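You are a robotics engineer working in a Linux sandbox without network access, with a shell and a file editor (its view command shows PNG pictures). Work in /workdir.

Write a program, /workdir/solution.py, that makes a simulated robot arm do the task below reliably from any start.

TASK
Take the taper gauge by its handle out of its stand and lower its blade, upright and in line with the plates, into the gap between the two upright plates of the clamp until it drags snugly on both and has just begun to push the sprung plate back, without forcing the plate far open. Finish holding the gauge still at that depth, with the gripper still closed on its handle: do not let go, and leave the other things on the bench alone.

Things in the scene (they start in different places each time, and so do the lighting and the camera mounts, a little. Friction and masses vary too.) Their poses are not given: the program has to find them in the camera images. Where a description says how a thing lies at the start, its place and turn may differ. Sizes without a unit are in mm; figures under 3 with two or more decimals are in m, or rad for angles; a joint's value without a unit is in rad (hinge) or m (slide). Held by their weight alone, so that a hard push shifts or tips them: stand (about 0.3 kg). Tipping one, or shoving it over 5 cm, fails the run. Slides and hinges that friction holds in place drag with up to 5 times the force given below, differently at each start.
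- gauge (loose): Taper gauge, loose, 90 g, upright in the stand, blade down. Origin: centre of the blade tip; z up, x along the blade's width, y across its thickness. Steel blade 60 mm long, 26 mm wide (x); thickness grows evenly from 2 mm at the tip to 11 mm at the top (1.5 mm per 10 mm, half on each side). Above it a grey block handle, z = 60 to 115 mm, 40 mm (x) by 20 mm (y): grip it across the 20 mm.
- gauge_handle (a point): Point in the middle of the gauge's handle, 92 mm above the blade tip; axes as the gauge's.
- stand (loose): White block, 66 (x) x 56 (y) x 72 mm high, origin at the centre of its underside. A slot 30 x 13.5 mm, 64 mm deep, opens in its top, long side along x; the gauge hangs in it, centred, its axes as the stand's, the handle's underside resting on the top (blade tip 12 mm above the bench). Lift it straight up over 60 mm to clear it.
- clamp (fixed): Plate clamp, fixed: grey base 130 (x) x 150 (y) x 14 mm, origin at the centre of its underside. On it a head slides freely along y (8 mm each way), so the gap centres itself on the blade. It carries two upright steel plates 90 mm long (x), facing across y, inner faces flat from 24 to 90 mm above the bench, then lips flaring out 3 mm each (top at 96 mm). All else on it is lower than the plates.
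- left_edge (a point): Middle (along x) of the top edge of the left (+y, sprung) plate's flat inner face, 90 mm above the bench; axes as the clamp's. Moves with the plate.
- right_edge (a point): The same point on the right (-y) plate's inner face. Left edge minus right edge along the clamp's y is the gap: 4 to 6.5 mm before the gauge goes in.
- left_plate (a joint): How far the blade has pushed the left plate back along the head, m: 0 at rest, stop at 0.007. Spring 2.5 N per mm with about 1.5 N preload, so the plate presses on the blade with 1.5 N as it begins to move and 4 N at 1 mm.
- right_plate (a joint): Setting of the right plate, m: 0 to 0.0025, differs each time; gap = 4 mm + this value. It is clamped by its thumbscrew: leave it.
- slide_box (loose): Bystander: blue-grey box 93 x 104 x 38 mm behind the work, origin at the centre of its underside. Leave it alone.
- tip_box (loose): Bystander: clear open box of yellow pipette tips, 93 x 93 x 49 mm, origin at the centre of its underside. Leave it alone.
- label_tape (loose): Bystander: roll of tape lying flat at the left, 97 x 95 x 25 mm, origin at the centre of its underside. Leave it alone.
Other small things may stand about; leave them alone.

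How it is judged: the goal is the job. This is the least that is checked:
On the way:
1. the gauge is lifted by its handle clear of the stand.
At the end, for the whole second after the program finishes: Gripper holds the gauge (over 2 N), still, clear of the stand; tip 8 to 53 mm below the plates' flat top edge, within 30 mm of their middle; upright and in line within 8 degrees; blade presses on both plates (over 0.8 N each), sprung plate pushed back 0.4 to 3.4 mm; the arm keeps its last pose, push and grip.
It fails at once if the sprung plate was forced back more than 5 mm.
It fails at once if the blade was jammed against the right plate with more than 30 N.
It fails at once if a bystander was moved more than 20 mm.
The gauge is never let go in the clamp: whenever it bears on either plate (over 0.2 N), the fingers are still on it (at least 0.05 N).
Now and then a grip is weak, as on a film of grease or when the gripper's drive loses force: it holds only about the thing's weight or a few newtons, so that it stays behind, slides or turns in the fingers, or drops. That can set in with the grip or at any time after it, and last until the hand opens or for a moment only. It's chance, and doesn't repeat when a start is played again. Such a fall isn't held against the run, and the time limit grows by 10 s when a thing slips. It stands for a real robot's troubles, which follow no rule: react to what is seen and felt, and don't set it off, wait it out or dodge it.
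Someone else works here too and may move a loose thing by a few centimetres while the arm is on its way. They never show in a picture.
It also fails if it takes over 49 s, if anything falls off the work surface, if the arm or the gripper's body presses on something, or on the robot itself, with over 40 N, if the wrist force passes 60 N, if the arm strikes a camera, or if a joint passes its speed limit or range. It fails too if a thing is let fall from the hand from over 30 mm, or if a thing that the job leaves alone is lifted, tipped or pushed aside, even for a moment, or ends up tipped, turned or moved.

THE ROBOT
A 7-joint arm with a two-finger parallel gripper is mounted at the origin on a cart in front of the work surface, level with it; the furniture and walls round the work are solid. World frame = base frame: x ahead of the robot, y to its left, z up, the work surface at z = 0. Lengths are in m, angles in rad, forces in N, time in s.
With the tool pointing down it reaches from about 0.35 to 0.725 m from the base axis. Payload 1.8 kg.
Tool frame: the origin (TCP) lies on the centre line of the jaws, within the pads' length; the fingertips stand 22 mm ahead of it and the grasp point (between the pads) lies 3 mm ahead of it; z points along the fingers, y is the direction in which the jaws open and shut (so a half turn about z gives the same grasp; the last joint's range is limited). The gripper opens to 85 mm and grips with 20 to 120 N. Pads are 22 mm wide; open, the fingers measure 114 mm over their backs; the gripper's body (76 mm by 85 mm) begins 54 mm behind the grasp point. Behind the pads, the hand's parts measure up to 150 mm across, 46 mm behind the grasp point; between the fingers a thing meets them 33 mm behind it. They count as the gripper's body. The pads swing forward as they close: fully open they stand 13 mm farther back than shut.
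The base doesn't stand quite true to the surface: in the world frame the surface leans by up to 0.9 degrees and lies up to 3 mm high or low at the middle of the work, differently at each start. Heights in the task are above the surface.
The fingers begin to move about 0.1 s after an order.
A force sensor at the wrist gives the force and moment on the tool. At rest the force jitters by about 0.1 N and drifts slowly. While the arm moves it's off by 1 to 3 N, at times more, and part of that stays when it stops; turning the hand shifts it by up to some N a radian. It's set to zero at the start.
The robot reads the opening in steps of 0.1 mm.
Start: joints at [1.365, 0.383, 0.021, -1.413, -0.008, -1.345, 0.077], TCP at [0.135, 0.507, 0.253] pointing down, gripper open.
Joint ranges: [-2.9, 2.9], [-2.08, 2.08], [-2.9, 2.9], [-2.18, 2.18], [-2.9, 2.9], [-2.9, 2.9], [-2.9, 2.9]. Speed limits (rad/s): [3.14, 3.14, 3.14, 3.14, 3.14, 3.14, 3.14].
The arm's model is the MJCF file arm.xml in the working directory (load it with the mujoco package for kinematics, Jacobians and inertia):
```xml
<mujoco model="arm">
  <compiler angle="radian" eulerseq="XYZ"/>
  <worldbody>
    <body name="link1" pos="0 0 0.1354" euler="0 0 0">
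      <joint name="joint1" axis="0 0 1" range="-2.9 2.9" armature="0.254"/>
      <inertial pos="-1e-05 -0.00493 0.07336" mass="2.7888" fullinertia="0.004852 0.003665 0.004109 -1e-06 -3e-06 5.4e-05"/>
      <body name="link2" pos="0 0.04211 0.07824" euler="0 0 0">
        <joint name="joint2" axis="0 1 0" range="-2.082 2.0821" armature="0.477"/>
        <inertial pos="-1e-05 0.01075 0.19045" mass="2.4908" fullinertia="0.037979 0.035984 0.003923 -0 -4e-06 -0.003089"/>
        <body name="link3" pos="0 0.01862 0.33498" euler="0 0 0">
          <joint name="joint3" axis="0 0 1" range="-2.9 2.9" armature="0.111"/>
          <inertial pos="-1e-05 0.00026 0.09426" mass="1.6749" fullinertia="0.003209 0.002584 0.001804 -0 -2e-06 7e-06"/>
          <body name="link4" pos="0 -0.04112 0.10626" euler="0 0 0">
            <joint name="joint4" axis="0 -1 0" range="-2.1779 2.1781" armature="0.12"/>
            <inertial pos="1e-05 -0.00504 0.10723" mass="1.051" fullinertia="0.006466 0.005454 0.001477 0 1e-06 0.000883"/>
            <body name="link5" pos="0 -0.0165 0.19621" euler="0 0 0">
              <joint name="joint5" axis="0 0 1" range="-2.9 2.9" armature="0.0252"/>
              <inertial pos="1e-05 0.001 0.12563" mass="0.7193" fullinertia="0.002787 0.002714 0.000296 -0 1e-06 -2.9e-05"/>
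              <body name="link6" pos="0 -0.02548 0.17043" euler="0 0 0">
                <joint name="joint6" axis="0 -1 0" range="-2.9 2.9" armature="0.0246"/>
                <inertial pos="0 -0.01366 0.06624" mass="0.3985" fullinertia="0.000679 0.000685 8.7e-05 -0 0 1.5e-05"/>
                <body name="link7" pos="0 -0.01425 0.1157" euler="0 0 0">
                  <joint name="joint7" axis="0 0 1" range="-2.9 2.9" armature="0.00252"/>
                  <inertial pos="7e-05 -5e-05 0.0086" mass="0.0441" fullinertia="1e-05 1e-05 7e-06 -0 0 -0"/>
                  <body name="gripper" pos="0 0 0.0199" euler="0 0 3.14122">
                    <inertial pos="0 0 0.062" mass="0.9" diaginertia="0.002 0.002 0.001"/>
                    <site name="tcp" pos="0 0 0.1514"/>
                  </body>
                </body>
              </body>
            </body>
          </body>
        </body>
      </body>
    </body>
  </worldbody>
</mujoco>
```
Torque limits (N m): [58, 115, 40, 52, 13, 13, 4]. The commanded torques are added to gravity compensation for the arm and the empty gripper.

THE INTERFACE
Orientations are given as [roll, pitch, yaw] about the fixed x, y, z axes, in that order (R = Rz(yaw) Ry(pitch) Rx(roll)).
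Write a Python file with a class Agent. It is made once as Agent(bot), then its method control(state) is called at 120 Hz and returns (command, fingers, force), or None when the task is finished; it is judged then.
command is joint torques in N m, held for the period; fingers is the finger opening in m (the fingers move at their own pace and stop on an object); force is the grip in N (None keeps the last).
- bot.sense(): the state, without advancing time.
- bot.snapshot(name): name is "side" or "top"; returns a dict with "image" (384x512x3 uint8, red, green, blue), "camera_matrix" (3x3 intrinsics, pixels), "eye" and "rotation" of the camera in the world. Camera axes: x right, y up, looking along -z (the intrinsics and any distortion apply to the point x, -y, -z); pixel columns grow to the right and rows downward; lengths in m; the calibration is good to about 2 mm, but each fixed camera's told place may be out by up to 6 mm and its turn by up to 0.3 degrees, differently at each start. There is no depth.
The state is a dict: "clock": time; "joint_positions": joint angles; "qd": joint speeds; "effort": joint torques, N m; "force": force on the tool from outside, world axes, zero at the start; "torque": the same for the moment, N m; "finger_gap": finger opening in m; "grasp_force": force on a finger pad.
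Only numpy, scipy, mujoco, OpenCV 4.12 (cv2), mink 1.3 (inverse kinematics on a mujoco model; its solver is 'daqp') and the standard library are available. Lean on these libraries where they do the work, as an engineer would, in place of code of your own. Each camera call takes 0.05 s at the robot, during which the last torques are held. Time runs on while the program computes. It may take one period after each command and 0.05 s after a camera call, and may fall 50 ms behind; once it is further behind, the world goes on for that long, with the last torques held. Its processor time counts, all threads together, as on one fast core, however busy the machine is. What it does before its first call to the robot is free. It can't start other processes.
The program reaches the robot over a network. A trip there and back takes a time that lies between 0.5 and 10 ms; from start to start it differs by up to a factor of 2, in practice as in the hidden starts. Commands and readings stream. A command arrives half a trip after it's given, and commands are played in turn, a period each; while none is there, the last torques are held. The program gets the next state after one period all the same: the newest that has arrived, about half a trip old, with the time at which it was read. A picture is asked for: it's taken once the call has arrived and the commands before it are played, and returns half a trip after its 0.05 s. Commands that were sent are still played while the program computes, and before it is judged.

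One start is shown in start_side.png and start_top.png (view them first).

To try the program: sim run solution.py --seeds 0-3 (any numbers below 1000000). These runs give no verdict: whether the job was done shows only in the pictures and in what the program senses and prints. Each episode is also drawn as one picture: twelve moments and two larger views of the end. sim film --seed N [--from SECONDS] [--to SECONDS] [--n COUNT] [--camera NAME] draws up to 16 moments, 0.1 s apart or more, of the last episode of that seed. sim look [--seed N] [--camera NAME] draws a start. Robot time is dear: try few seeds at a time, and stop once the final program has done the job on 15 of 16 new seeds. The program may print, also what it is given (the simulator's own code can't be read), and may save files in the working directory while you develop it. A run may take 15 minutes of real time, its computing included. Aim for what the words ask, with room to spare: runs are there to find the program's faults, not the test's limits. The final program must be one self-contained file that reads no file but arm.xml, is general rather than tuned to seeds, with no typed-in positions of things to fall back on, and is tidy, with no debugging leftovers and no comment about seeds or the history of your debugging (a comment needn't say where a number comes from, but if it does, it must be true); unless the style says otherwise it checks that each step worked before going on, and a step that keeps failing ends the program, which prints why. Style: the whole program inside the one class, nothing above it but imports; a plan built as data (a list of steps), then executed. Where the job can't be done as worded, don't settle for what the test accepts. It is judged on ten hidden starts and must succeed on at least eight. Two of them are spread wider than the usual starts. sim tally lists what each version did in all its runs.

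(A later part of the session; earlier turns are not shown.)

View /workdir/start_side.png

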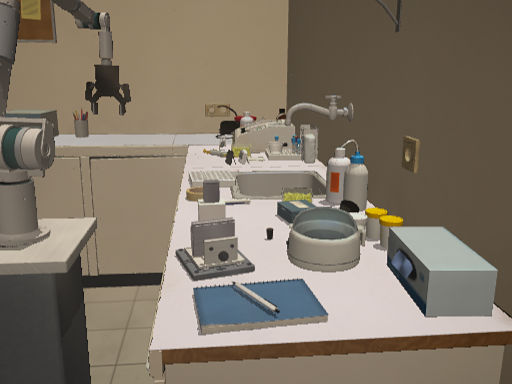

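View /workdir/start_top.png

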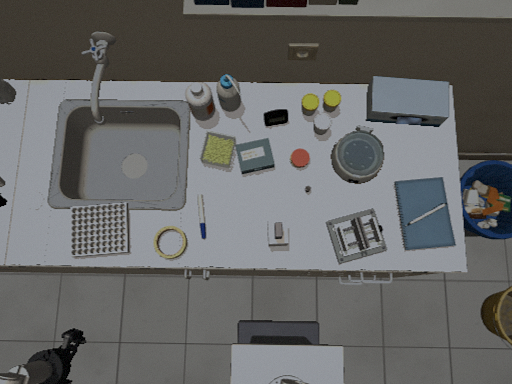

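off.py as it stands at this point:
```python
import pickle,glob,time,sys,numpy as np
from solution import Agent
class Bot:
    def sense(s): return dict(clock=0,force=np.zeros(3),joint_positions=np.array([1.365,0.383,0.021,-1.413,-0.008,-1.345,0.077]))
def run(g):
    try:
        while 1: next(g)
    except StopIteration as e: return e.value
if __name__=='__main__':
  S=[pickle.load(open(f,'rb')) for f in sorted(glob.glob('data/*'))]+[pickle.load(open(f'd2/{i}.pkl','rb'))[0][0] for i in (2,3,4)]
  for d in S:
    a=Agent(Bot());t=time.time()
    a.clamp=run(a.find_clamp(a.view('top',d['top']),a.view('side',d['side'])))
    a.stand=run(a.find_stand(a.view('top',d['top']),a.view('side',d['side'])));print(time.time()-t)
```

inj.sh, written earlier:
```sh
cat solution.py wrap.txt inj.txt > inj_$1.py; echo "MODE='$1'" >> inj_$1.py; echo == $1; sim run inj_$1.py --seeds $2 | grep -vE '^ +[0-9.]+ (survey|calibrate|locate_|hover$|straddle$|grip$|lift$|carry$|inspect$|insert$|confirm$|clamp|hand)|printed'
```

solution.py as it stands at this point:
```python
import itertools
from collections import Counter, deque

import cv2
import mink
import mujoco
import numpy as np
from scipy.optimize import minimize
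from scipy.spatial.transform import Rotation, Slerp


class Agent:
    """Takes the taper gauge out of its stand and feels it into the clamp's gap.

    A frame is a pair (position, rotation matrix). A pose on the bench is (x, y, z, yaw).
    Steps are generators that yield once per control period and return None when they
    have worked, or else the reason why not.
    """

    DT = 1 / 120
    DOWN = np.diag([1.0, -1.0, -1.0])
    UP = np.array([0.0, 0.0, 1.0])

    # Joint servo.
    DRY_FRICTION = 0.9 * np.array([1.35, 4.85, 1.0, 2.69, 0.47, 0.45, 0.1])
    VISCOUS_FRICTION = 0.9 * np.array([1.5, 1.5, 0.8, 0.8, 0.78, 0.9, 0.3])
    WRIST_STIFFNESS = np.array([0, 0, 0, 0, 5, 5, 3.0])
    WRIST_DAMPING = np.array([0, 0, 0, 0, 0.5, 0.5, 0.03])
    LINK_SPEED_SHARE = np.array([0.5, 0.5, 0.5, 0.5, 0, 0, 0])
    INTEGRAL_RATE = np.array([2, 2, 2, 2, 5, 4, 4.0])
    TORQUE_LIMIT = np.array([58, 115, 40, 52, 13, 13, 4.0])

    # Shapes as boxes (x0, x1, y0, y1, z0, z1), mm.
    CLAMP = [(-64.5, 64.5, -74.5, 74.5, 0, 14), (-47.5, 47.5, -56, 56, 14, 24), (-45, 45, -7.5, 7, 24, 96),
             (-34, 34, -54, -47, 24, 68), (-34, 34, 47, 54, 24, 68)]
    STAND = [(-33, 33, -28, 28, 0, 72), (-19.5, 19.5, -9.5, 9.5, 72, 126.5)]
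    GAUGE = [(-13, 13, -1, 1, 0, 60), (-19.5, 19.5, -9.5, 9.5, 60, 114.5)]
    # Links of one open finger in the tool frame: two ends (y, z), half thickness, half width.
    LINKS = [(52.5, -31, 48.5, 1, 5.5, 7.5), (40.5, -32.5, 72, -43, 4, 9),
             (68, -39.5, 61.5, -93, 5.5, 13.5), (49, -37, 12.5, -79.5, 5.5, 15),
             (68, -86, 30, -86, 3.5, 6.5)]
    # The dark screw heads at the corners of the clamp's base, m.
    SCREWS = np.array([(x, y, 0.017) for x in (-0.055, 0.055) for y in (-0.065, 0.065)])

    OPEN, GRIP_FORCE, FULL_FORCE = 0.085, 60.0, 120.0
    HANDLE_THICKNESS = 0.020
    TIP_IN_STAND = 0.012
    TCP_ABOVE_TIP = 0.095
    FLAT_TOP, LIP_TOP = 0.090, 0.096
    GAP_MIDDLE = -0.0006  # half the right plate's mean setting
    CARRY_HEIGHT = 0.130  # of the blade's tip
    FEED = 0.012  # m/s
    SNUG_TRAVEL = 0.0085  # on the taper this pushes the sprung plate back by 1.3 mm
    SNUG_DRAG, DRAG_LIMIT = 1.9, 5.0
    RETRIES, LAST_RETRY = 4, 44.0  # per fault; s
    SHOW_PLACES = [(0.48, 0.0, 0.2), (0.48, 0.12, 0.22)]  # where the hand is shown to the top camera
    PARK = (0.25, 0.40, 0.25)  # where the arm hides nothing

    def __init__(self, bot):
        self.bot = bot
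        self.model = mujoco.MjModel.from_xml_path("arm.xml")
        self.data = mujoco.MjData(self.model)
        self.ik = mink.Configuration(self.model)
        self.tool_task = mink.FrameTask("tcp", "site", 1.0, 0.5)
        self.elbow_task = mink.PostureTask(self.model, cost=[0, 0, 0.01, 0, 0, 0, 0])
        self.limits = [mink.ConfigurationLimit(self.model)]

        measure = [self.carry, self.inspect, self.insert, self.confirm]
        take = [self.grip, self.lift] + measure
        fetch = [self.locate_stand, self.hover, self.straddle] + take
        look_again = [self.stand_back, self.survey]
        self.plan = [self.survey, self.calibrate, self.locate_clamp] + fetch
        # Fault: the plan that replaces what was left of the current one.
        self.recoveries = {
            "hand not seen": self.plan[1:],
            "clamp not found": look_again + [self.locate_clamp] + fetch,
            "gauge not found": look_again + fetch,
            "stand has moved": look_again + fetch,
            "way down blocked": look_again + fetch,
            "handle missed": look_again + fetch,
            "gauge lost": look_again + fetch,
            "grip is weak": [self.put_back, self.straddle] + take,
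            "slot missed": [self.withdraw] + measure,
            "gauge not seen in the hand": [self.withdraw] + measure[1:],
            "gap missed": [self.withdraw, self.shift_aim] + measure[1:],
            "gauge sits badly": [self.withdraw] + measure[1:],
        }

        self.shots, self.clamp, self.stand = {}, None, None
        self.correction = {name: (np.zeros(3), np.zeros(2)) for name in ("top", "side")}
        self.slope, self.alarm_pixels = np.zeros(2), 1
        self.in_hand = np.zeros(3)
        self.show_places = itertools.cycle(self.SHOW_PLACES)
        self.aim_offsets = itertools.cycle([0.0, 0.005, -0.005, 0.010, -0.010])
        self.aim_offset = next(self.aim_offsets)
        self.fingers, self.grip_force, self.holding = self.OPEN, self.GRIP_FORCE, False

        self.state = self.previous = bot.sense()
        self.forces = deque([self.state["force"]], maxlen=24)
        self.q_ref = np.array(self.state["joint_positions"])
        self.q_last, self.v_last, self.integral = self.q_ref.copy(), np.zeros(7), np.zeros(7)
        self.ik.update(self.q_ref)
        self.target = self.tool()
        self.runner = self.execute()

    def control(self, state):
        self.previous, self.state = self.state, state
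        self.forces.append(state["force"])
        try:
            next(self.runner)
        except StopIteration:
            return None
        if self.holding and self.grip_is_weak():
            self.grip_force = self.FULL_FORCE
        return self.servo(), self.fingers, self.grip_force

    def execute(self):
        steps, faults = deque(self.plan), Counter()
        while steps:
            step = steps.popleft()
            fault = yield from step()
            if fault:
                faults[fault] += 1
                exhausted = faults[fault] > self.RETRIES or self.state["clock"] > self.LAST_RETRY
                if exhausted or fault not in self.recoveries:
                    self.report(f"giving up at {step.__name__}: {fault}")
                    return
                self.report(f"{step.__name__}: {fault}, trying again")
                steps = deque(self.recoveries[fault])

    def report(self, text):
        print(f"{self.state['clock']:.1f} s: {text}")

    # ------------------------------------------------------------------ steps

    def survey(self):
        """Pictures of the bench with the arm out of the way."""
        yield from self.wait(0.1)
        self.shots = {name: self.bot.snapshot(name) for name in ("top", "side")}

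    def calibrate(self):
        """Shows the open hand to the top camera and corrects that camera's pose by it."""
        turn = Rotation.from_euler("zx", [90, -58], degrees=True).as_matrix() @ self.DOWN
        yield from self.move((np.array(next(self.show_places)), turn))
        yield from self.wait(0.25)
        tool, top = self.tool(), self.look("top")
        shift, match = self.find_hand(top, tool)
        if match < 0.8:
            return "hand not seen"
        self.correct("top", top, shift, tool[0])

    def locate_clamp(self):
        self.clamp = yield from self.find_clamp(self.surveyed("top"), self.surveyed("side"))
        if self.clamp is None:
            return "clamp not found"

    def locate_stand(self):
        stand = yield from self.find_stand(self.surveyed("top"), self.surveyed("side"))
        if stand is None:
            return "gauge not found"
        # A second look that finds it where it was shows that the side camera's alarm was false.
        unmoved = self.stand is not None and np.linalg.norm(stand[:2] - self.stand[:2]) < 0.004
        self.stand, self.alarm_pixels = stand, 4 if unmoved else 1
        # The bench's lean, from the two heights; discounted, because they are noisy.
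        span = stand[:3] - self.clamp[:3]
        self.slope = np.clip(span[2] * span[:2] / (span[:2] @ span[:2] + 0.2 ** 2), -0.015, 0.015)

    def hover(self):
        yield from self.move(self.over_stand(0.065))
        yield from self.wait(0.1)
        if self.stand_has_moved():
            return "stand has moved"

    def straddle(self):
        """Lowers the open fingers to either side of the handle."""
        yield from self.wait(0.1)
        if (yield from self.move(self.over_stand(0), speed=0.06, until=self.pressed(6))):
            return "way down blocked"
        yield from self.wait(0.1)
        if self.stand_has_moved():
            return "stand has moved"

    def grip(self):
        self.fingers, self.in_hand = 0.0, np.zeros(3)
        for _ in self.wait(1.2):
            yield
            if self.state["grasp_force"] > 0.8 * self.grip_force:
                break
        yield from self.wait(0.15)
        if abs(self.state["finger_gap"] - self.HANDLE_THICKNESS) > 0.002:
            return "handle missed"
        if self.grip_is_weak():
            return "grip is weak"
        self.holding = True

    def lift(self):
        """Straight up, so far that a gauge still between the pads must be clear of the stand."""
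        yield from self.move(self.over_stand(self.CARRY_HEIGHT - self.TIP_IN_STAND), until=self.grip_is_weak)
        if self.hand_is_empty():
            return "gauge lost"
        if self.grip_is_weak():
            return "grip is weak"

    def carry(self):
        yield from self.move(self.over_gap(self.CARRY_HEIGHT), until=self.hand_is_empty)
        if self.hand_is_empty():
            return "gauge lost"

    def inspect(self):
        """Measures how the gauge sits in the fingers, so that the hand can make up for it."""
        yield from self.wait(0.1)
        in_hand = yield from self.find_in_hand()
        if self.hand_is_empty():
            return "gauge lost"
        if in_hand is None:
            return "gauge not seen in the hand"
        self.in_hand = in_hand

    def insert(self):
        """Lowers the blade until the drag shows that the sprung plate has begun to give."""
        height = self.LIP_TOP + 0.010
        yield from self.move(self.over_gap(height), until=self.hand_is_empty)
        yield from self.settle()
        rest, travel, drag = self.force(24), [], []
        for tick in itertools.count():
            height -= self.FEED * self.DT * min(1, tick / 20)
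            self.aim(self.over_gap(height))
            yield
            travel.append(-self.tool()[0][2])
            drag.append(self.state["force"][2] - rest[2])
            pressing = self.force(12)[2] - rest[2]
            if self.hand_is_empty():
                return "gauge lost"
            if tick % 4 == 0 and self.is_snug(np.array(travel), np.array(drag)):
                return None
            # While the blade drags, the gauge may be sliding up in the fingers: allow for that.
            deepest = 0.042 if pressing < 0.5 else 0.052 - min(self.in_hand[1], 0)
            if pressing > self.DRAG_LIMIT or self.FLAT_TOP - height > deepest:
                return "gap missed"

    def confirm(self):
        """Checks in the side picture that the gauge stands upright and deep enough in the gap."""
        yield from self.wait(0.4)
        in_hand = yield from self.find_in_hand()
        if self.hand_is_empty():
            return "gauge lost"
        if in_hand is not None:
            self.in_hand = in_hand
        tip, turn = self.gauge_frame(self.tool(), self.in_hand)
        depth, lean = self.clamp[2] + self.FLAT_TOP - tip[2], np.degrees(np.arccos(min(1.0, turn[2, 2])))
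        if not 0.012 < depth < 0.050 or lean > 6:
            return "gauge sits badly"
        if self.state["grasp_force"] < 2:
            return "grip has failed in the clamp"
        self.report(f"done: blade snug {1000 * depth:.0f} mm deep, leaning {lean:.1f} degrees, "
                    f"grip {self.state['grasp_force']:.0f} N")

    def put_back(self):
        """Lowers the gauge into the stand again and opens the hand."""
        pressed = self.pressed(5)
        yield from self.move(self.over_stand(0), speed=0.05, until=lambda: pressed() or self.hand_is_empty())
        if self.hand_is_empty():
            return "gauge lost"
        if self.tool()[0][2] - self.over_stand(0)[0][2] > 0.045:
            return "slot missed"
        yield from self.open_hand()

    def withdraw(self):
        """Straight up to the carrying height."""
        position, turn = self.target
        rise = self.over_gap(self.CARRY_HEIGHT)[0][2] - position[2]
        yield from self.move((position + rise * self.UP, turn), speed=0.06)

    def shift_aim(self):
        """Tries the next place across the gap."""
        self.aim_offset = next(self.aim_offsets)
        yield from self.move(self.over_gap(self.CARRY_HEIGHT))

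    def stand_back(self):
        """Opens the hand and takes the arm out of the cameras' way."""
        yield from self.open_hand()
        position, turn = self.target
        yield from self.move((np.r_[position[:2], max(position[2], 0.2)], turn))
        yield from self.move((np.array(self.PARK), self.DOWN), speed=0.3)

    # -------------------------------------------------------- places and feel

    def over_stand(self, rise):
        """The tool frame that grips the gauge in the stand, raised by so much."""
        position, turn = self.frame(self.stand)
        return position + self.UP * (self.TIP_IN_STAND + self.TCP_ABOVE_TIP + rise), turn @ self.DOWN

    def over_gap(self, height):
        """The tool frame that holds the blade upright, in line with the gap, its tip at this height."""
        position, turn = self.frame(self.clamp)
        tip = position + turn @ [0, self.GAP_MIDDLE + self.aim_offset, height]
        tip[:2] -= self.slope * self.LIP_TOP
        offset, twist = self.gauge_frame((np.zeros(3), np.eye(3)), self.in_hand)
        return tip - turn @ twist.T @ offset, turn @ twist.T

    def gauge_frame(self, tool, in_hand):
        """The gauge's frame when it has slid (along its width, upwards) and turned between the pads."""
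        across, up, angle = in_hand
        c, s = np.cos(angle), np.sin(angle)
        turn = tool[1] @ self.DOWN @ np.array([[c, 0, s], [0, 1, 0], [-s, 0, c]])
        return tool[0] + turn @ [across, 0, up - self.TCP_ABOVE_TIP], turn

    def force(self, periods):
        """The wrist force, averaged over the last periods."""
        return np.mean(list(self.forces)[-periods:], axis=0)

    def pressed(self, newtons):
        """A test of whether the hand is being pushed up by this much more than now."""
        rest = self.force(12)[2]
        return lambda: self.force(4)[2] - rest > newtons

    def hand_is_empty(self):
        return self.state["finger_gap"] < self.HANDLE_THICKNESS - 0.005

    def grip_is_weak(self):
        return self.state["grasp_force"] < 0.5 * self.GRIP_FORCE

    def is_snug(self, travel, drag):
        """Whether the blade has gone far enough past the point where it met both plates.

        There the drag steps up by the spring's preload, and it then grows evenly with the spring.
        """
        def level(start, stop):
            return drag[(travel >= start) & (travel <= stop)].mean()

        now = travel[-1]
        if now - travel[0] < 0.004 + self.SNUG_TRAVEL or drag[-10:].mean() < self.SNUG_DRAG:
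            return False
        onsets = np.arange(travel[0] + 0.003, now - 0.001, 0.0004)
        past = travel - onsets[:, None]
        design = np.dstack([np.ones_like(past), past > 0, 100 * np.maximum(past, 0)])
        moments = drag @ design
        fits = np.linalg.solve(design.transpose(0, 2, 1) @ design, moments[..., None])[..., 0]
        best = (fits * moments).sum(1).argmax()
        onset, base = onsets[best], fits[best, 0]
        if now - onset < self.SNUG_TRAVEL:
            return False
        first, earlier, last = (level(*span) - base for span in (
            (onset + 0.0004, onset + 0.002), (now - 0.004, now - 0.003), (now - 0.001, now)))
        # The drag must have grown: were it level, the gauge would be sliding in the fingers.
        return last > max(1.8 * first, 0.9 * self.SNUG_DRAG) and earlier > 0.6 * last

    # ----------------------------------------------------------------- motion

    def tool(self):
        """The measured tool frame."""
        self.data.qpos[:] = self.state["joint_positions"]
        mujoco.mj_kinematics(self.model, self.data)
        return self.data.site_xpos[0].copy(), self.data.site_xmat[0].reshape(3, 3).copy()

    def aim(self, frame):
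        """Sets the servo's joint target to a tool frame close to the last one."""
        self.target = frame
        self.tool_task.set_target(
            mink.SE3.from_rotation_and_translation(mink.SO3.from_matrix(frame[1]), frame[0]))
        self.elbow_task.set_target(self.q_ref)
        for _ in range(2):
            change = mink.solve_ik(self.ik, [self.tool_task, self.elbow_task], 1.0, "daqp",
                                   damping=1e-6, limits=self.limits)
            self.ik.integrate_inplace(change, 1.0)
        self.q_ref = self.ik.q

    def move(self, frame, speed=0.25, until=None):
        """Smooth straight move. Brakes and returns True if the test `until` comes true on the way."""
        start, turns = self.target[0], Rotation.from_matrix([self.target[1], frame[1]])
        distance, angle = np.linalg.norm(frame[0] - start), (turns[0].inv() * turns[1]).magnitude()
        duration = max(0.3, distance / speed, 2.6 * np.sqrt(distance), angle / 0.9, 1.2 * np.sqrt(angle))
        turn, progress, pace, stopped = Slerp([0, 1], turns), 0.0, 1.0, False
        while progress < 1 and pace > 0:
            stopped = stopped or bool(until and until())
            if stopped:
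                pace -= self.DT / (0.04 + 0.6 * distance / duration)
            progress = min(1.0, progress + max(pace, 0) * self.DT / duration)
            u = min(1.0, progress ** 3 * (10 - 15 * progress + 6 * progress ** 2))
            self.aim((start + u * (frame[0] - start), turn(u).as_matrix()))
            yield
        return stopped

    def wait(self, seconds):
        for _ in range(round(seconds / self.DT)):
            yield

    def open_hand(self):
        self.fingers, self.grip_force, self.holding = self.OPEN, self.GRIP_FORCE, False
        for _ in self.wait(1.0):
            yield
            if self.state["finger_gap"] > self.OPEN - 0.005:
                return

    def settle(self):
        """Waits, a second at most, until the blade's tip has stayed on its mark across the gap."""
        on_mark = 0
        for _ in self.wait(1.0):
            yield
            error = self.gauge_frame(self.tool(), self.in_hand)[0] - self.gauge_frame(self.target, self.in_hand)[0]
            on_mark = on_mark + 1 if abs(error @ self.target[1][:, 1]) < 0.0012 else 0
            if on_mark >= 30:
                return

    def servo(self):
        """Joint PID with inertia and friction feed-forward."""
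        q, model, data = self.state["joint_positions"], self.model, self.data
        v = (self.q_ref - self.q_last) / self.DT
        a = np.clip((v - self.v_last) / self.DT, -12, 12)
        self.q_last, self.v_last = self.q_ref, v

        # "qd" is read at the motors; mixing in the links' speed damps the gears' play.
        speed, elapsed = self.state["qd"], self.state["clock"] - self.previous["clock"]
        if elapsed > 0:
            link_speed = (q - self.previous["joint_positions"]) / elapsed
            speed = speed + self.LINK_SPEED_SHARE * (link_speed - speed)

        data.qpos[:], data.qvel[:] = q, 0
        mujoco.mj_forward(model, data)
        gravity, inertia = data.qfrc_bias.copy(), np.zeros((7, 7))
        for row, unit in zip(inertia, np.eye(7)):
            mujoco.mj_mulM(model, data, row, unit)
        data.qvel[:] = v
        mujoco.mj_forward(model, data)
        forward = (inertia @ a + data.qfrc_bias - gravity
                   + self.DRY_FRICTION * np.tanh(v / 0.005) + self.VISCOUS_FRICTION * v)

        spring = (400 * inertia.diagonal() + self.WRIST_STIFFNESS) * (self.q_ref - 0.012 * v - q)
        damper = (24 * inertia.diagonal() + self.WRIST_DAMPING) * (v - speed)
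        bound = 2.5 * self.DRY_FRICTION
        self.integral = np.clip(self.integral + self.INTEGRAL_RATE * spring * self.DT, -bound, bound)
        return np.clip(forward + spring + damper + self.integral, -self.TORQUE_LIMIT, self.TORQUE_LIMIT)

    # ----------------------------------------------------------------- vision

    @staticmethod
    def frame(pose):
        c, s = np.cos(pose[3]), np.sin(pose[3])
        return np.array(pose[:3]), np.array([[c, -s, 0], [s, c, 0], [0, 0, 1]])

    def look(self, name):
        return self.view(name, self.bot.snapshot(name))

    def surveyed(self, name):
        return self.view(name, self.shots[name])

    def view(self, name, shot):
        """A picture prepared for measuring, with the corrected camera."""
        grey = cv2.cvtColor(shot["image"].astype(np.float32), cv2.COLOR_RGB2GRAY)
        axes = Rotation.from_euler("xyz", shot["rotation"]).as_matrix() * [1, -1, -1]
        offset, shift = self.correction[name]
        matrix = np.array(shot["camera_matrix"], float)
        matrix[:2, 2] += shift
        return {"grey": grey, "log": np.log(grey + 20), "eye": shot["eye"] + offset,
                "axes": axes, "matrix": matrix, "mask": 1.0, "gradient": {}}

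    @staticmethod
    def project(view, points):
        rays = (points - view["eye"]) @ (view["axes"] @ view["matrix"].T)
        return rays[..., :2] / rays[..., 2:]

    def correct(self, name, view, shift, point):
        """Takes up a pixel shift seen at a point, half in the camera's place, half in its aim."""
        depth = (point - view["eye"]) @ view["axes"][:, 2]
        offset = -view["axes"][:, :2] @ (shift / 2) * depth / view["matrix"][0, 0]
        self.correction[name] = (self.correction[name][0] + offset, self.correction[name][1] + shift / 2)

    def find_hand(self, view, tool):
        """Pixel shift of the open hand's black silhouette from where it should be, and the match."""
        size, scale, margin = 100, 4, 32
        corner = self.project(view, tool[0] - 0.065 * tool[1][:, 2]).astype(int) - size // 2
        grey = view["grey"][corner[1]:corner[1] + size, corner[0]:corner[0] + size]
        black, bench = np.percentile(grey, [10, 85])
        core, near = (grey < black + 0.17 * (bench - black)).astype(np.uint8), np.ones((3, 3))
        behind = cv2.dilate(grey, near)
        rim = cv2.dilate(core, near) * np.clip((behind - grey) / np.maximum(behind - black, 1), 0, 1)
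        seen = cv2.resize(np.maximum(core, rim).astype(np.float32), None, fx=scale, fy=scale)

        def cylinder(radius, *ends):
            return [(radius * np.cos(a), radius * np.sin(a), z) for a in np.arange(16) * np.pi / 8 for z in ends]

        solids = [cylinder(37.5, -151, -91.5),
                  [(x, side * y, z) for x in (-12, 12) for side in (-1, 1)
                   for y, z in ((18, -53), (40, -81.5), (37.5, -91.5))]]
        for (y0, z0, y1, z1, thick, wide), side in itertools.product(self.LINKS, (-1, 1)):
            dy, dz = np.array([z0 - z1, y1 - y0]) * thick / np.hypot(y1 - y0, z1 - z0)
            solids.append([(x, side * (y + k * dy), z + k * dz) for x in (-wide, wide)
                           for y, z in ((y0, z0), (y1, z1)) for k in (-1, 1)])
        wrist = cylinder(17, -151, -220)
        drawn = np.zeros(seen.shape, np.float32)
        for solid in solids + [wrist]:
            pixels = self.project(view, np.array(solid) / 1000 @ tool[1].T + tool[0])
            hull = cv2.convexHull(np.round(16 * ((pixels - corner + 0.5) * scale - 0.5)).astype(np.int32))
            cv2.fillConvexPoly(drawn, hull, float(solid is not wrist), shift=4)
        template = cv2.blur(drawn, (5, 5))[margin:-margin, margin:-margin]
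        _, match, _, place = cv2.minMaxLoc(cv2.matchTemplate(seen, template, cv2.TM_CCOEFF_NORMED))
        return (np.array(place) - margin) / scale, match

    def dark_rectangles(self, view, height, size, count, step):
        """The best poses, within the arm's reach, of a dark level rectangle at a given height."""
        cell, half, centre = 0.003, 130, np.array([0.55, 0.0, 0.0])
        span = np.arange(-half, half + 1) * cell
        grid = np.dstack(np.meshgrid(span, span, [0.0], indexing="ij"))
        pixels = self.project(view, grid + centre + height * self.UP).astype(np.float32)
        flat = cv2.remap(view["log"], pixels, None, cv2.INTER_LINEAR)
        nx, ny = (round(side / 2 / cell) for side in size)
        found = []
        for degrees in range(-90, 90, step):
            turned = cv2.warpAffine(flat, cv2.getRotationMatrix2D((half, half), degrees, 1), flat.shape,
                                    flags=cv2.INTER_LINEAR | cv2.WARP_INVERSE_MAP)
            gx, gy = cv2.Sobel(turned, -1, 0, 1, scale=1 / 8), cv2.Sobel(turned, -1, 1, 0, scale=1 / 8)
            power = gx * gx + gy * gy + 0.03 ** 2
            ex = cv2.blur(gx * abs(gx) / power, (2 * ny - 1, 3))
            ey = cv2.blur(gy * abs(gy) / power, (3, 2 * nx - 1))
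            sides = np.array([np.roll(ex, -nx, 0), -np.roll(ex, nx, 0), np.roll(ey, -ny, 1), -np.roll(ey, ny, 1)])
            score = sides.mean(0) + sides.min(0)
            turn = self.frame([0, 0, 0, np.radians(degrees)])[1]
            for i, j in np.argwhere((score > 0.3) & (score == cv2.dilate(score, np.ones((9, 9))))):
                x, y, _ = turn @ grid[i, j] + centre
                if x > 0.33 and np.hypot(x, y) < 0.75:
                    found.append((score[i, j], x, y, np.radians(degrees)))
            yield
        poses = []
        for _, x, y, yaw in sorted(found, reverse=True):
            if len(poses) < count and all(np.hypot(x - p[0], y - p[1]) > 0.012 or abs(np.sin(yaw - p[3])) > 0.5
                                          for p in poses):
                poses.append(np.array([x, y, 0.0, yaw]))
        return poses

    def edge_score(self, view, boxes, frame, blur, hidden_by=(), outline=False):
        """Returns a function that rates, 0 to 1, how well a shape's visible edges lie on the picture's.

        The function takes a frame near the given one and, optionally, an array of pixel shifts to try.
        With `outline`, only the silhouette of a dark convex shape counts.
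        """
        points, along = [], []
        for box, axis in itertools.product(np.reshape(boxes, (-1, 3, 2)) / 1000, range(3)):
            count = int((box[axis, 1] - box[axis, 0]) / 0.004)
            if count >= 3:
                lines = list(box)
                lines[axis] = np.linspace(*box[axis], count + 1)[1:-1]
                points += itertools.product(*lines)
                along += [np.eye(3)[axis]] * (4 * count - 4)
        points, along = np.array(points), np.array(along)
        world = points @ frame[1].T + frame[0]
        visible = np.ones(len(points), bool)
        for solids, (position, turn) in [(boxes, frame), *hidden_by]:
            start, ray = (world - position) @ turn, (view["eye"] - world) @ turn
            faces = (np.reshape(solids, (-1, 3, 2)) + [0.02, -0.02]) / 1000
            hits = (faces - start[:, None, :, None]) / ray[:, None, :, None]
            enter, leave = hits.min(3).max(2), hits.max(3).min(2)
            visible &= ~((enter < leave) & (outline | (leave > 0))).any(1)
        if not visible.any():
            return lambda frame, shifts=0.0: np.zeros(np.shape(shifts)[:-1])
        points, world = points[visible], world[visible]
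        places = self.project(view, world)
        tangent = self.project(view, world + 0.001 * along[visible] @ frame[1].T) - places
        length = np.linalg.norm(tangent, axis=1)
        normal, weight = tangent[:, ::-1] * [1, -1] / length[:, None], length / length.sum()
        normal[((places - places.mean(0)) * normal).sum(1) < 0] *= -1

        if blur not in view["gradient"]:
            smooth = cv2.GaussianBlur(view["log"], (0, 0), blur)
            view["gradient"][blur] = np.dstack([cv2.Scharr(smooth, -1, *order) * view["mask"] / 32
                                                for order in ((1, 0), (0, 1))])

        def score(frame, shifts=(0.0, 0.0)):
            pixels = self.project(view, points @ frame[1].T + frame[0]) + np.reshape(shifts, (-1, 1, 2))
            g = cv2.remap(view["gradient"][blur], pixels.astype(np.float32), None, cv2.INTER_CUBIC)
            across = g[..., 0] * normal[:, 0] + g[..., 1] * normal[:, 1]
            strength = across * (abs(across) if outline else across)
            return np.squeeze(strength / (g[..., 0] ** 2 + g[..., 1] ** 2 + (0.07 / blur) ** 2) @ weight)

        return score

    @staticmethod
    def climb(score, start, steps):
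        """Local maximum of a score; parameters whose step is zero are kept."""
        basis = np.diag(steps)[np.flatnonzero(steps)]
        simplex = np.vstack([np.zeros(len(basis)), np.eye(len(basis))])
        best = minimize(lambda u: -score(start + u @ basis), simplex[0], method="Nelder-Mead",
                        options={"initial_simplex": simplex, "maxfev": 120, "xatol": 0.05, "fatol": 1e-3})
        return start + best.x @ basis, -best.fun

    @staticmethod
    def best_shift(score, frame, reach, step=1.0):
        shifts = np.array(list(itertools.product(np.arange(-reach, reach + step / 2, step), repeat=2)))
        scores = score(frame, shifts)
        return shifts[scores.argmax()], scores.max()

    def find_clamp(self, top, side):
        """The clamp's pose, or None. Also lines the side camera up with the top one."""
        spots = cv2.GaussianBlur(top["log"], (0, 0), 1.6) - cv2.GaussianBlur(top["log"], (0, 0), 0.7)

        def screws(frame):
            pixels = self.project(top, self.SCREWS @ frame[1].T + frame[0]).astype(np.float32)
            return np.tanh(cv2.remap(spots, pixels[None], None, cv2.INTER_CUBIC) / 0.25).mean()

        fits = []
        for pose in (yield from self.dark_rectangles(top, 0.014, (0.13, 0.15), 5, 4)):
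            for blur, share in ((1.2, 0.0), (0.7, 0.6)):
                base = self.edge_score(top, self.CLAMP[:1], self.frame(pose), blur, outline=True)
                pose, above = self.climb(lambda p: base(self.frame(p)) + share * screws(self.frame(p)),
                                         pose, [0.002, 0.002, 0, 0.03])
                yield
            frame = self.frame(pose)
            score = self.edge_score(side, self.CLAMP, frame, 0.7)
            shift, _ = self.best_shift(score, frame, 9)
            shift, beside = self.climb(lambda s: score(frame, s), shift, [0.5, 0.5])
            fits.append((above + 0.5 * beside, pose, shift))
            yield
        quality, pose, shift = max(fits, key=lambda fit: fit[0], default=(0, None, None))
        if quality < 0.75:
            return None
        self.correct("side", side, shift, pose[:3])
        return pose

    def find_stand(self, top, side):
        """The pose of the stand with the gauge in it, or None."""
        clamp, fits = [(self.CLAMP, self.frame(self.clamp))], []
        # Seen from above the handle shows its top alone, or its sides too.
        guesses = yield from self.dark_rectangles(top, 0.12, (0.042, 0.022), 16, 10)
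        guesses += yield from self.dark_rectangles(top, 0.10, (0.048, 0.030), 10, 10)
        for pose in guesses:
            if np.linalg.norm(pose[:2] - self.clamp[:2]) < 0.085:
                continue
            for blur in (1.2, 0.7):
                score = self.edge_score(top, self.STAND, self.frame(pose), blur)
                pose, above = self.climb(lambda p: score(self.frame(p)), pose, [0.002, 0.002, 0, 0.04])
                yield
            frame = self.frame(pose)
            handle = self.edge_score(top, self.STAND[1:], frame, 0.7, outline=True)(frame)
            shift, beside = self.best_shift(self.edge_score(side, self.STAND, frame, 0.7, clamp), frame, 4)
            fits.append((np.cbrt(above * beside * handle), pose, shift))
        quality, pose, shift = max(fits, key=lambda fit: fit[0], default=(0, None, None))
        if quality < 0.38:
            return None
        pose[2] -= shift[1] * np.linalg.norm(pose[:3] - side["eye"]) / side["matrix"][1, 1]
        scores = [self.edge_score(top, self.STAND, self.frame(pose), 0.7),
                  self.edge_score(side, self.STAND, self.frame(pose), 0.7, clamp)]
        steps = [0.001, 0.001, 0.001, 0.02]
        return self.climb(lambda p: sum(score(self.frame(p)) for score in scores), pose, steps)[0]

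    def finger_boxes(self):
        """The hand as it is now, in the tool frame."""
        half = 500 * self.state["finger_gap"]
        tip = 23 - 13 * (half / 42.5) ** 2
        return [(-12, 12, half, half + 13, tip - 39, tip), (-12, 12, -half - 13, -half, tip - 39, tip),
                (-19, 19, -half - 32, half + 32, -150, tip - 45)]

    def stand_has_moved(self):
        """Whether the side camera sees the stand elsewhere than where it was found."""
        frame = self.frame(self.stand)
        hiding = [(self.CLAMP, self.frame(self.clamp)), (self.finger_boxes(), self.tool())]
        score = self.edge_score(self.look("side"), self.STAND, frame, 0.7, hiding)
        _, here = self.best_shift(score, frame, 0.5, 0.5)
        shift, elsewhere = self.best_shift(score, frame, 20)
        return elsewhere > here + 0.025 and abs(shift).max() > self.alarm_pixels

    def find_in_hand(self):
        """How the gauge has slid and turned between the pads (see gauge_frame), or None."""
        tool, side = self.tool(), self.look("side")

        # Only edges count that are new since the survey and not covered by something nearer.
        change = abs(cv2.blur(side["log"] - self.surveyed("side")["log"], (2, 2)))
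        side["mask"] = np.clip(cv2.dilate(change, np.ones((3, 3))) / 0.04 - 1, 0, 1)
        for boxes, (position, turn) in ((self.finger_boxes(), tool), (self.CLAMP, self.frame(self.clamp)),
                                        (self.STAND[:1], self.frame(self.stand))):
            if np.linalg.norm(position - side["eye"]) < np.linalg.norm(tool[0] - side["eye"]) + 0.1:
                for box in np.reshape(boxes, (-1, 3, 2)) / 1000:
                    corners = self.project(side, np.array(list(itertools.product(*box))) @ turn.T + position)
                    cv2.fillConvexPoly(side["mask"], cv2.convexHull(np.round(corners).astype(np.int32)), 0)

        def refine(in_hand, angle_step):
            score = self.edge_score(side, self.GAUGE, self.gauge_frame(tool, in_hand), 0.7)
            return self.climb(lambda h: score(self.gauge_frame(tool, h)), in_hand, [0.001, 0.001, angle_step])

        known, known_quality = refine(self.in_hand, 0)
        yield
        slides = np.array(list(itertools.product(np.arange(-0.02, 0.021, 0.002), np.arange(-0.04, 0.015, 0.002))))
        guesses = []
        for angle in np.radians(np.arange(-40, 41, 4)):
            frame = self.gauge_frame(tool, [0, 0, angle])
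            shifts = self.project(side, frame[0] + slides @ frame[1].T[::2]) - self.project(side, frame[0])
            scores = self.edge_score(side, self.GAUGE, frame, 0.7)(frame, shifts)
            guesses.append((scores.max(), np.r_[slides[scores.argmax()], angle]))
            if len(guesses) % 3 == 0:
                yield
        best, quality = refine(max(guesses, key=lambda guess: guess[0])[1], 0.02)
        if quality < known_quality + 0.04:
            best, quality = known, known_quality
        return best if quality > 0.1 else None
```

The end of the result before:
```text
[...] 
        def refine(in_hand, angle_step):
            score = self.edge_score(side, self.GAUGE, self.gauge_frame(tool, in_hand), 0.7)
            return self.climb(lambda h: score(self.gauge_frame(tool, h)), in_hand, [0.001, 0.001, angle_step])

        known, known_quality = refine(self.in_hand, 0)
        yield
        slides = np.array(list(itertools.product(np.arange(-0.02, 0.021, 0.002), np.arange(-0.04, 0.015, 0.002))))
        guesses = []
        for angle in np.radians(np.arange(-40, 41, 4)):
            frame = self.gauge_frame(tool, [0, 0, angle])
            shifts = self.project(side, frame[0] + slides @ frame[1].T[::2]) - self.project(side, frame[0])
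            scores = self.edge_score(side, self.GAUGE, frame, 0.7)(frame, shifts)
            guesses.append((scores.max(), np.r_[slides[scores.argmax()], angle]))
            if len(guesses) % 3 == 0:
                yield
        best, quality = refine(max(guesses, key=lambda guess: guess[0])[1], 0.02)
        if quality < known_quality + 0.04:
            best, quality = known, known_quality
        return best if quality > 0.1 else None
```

```bash
cd /workdir; python - <<'E'
s=open('solution.py').read()
s=s.replace('''np.array(drag)):
                return None''','''np.array(drag)):
                self.report(f"blade drags with {pressing:.1f} N")
                return None''').replace('''        if not visible.any():
            return lambda frame, shifts=0.0: np.zeros(np.shape(shifts)[:-1])''','''        if not visible.any():
            return lambda frame, shifts=(0.0, 0.0): np.zeros(np.shape(shifts)[:-1])''')
open('solution.py','w').write(s)
E
python - <<'E'
from off import *
from scipy.signal import lfilter
a=Agent(Bot());r=np.random.default_rng(0)
for k in (.3,.5,.8):
  for cap,head in ((99,0),(99,.45),(.4,0),(.9,0),(2,0)):
    P=[]
    for n in range(25):
        on=r.uniform(13,30);h=np.arange(-16,52,.1);d=h.copy()
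        dl=on+max(0,((.88+cap)/k-1.6)/.375);d=np.where(h>dl,np.maximum(dl,h-10),h)
        D=np.where(d>=on,k*(1.6+.375*(d-on)),0);D=np.where((h>dl)&(h<dl+10),np.minimum(D,.88+cap),D)+head*(d>3)+lfilter([.06],[1,-.87],r.normal(size=len(h)))
        i=next((i for i in range(4,len(h),4) if a.is_snug(h[:i]/1e3,D[:i]) or D[i]>5),None);P.append(np.nan if i is None else .15*(d[i]-on))
    print(k,cap,head,np.nanmin(P).round(2),np.nanmax(P).round(2),np.isnan(P).sum())
E
bash inj.sh slide 46
```

```text
0.3 99 0 1.75 2.17 0
0.3 99 0.45 1.04 1.67 0
0.3 0.4 0 1.76 2.23 0
0.3 0.9 0 1.73 2.05 0
0.3 2 0 1.79 2.24 0
0.5 99 0 1.31 1.38 0
0.5 99 0.45 0.61 1.47 0
0.5 0.4 0 0.84 1.36 0
0.5 0.9 0 0.78 1.29 0
0.5 2 0 1.3 1.37 0
0.8 99 0 1.31 1.37 0
0.8 99 0.45 1.31 1.37 0
0.8 0.4 0 0.4 0.89 0
0.8 0.9 0 0.77 1.14 0
0.8 2 0 0.8 1.09 0
== slide
seed 46: ran (26.47 s, 0.07 s of it while the program computed)
  peaks (forces smoothed over 0.04 s; joint_speed as a share of its limit): {'wrist_N': 3.29, 'joint_speed': 0.57}
    log 131277623376
    8.5 s: lift: grip is weak, trying again
    8.8 s: put_back: gauge lost, trying again
    24.6 s: blade drags with 2.1 N
    25.1 s: done: blade snug 29 mm deep, leaning 0.1 degrees, grip 61 N
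seed 46 drawn, picture: /workdir/pics/film_32_46.png
1 run
```

```bash
cd /workdir; sim run solution.py --seeds 100-107 | grep -v -e printed -e drawn
```

```text
seed 100: ran (18.02 s)
  peaks (forces smoothed over 0.04 s; joint_speed as a share of its limit): {'wrist_N': 3.33, 'joint_speed': 0.32}
    16.2 s: blade drags with 2.3 N
    16.7 s: done: blade snug 31 mm deep, leaning 0.1 degrees, grip 60 N
seed 101: ran (16.34 s)
  peaks (forces smoothed over 0.04 s; joint_speed as a share of its limit): {'wrist_N': 2.76, 'joint_speed': 0.29}
    14.5 s: blade drags with 2.2 N
    15.0 s: done: blade snug 22 mm deep, leaning 0.1 degrees, grip 61 N
seed 102: ran (16.37 s)
  peaks (forces smoothed over 0.04 s; joint_speed as a share of its limit): {'wrist_N': 3.7, 'joint_speed': 0.5}
    14.6 s: blade drags with 2.0 N
    15.1 s: done: blade snug 31 mm deep, leaning 0.2 degrees, grip 117 N
seed 103: ran (17.47 s)
  peaks (forces smoothed over 0.04 s; joint_speed as a share of its limit): {'wrist_N': 3.33, 'joint_speed': 0.28}
    15.7 s: blade drags with 2.2 N
    16.2 s: done: blade snug 37 mm deep, leaning 0.1 degrees, grip 60 N
seed 104: ran (17.2 s)
  peaks (forces smoothed over 0.04 s; joint_speed as a share of its limit): {'wrist_N': 3.39, 'joint_speed': 0.45}
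    15.4 s: blade drags with 2.0 N
    15.9 s: done: blade snug 32 mm deep, leaning 0.2 degrees, grip 61 N
seed 105: ran (17.23 s)
  peaks (forces smoothed over 0.04 s; joint_speed as a share of its limit): {'wrist_N': 3.53, 'joint_speed': 0.27}
    15.4 s: blade drags with 2.1 N
    15.9 s: done: blade snug 23 mm deep, leaning 0.1 degrees, grip 60 N
seed 106: ran (16.53 s)
  peaks (forces smoothed over 0.04 s; joint_speed as a share of its limit): {'wrist_N': 3.53, 'joint_speed': 0.28}
    14.7 s: blade drags with 2.1 N
    15.2 s: done: blade snug 22 mm deep, leaning 0.1 degrees, grip 61 N
seed 107: ran (20.12 s)
  peaks (forces smoothed over 0.04 s; joint_speed as a share of its limit): {'wrist_N': 3.41, 'joint_speed': 0.39}
    8.4 s: lift: grip is weak, trying again
    18.3 s: blade drags with 1.9 N
    18.8 s: done: blade snug 39 mm deep, leaning 0.1 degrees, grip 60 N
8 run
```

```bash
cd /workdir; sim run solution.py --seeds 108-115 | grep -v -e printed -e drawn; ls pics | tail -20
```

```text
seed 108: ran (16.76 s)
  peaks (forces smoothed over 0.04 s; joint_speed as a share of its limit): {'wrist_N': 3.04, 'joint_speed': 0.4}
    14.9 s: blade drags with 2.4 N
    15.5 s: done: blade snug 20 mm deep, leaning 2.3 degrees, grip 60 N
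seed 109: ran (17.36 s)
  peaks (forces smoothed over 0.04 s; joint_speed as a share of its limit): {'wrist_N': 3.48, 'joint_speed': 0.31}
    15.5 s: blade drags with 2.7 N
    16.1 s: done: blade snug 27 mm deep, leaning 0.1 degrees, grip 61 N
seed 110: ran (17.88 s)
  peaks (forces smoothed over 0.04 s; joint_speed as a share of its limit): {'wrist_N': 3.36, 'joint_speed': 0.34}
    16.1 s: blade drags with 2.6 N
    16.6 s: done: blade snug 35 mm deep, leaning 0.4 degrees, grip 61 N
seed 111: ran (17.62 s)
  peaks (forces smoothed over 0.04 s; joint_speed as a share of its limit): {'wrist_N': 3.59, 'joint_speed': 0.41}
    15.8 s: blade drags with 2.5 N
    16.3 s: done: blade snug 23 mm deep, leaning 0.2 degrees, grip 61 N
seed 112: ran (19.3 s)
  peaks (forces smoothed over 0.04 s; joint_speed as a share of its limit): {'wrist_N': 3.29, 'joint_speed': 0.3}
    17.5 s: blade drags with 2.3 N
    18.0 s: done: blade snug 34 mm deep, leaning 0.2 degrees, grip 61 N
seed 113: ran (16.25 s)
  peaks (forces smoothed over 0.04 s; joint_speed as a share of its limit): {'wrist_N': 3.71, 'joint_speed': 0.26}
    14.4 s: blade drags with 2.7 N
    14.9 s: done: blade snug 22 mm deep, leaning 0.1 degrees, grip 61 N
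seed 114: ran (16.58 s)
  peaks (forces smoothed over 0.04 s; joint_speed as a share of its limit): {'wrist_N': 3.37, 'joint_speed': 0.56}
    14.8 s: blade drags with 2.2 N
    15.3 s: done: blade snug 24 mm deep, leaning 0.1 degrees, grip 117 N
seed 115: ran (27.07 s)
  peaks (forces smoothed over 0.04 s; joint_speed as a share of its limit): {'wrist_N': 3.91, 'joint_speed': 0.38}
    7.7 s: straddle: stand has moved, trying again
    15.7 s: lift: grip is weak, trying again
    25.2 s: blade drags with 2.0 N
    25.8 s: done: blade snug 23 mm deep, leaning 0.1 degrees, grip 61 N
8 run
film_29_43.png
film_30_44.png
film_31_45.png
film_32_46.png
film_40_100.png
film_40_101.png
film_40_102.png
film_40_103.png
film_40_104.png
film_40_105.png
film_40_106.png
film_40_107.png
film_48_108.png
film_48_109.png
film_48_110.png
film_48_111.png
film_48_112.png
film_48_113.png
film_48_114.png
film_48_115.png
```

View /workdir/pics/film_48_115.png

```bash
cd /workdir; sim tally; python - <<'E'
import cv2,glob,numpy as np
T=[cv2.resize(cv2.imread(f)[800:1010,770:980],None,fx=1.8,fy=1.8,interpolation=cv2.INTER_CUBIC) for f in sorted(glob.glob('pics/film_4[08]_1*.png'))]
cv2.imwrite('h.png',np.vstack([np.hstack(T[i:i+4]) for i in range(0,16,4)]))
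E
grep -n -i -E "seed|note\(|pickle|debug" solution.py
```

View /workdir/h.png

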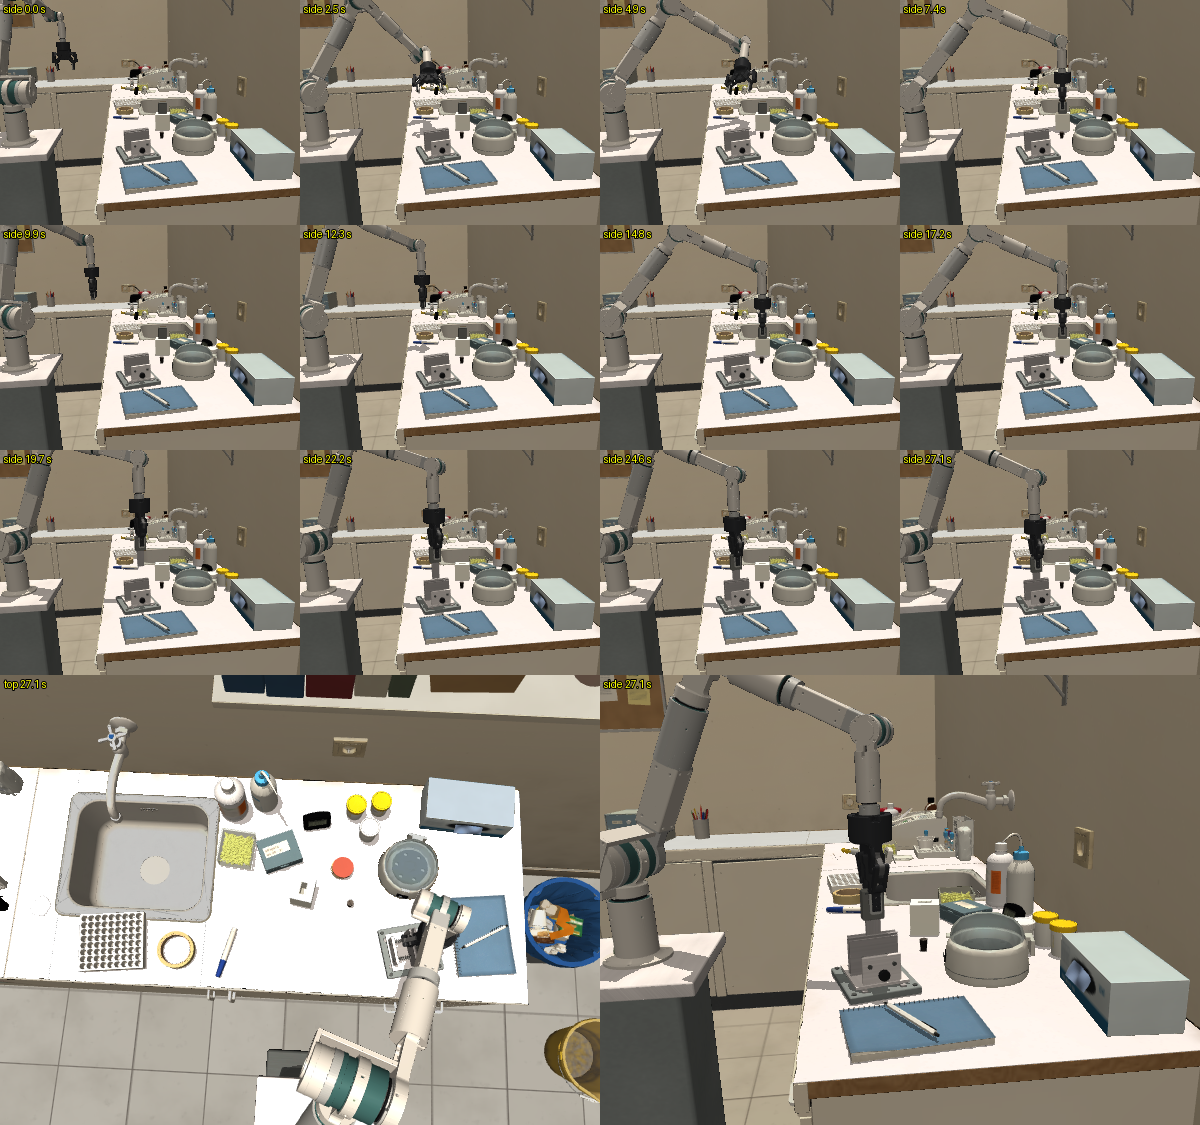

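```text
versions 1-1: 8 runs
version 2, exp1.py: 2 runs, on seeds 0-1; peak wrist force 3 N, highest fall 0 mm, largest shift of a thing to be left alone 0 mm
version 3, exp2.py: 3 runs, on seeds 10-12; peak wrist force 10 N, highest fall 0 mm, largest shift of a thing to be left alone 0 mm
version 4, dev.py: 4 runs, on seeds 20-23; peak wrist force 4 N, highest fall 0 mm, largest shift of a thing to be left alone 0 mm
version 5, dev.py: 8 runs, on seeds 24-31; peak wrist force 4 N, highest fall 0 mm, largest shift of a thing to be left alone 0 mm
version 6, inj_movedy.py: 1 runs, on seeds 40; peak wrist force 4 N, highest fall 0 mm, largest shift of a thing to be left alone 0 mm
version 7, inj_lip.py: 1 runs, on seeds 41; peak wrist force 4 N, highest fall 0 mm, largest shift of a thing to be left alone 0 mm
version 8, inj_out.py: 1 runs, on seeds 42; peak wrist force 4 N, highest fall 0 mm, largest shift of a thing to be left alone 0 mm
version 9, inj_turned.py: 1 runs, on seeds 43; peak wrist force 3 N, highest fall 0 mm, largest shift of a thing to be left alone 0 mm
version 10, inj_weak.py: 1 runs, on seeds 44; peak wrist force 3 N, highest fall 0 mm, largest shift of a thing to be left alone 0 mm
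version 11, inj_slide.py: 1 runs, on seeds 45; peak wrist force 12 N, highest fall 47 mm, largest shift of a thing to be left alone 0 mm
version 12, inj_slide.py: 1 runs, on seeds 46; peak wrist force 3 N, highest fall 42 mm, largest shift of a thing to be left alone 0 mm
version 13, solution.py as it stands: 16 runs, on seeds 100-115; peak wrist force 4 N, highest fall 0 mm, largest shift of a thing to be left alone 0 mm
```

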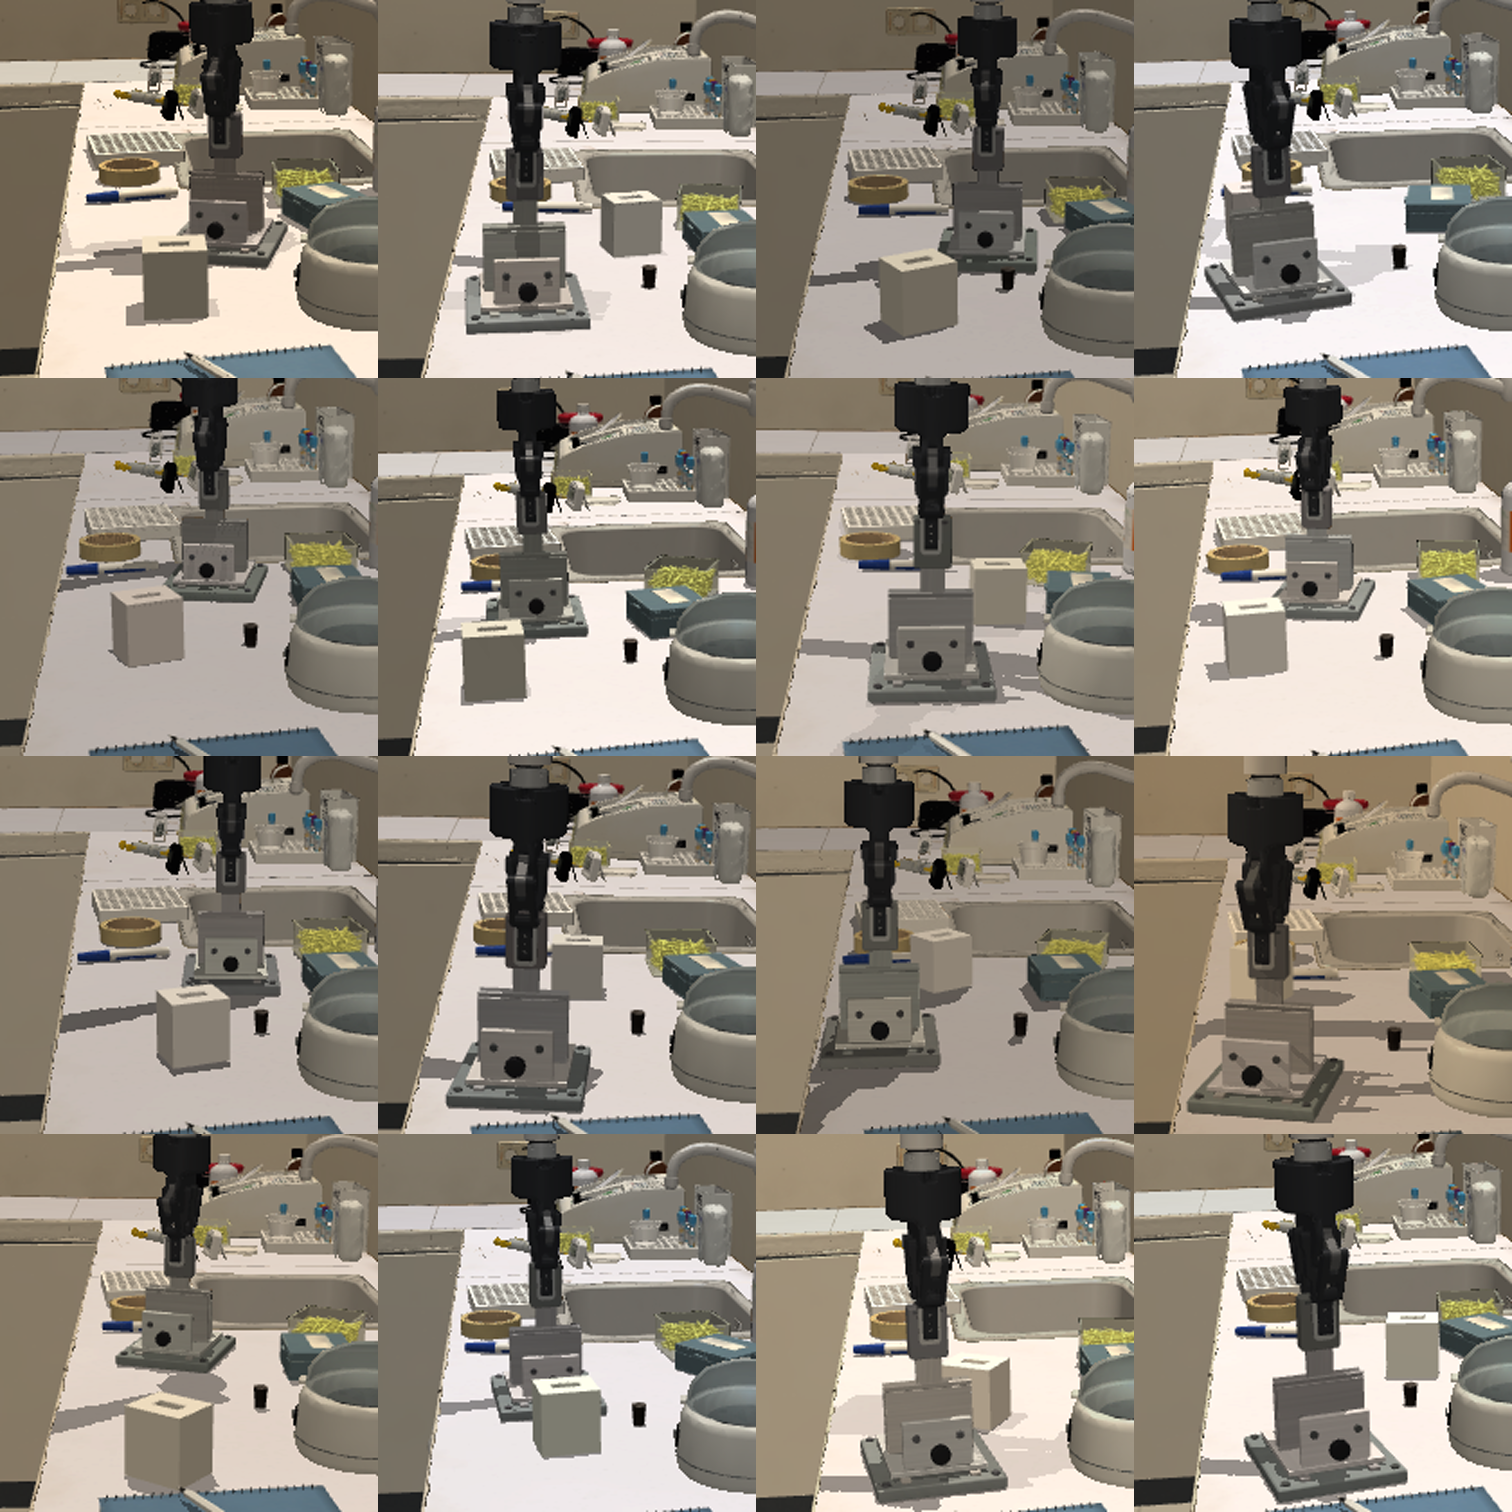

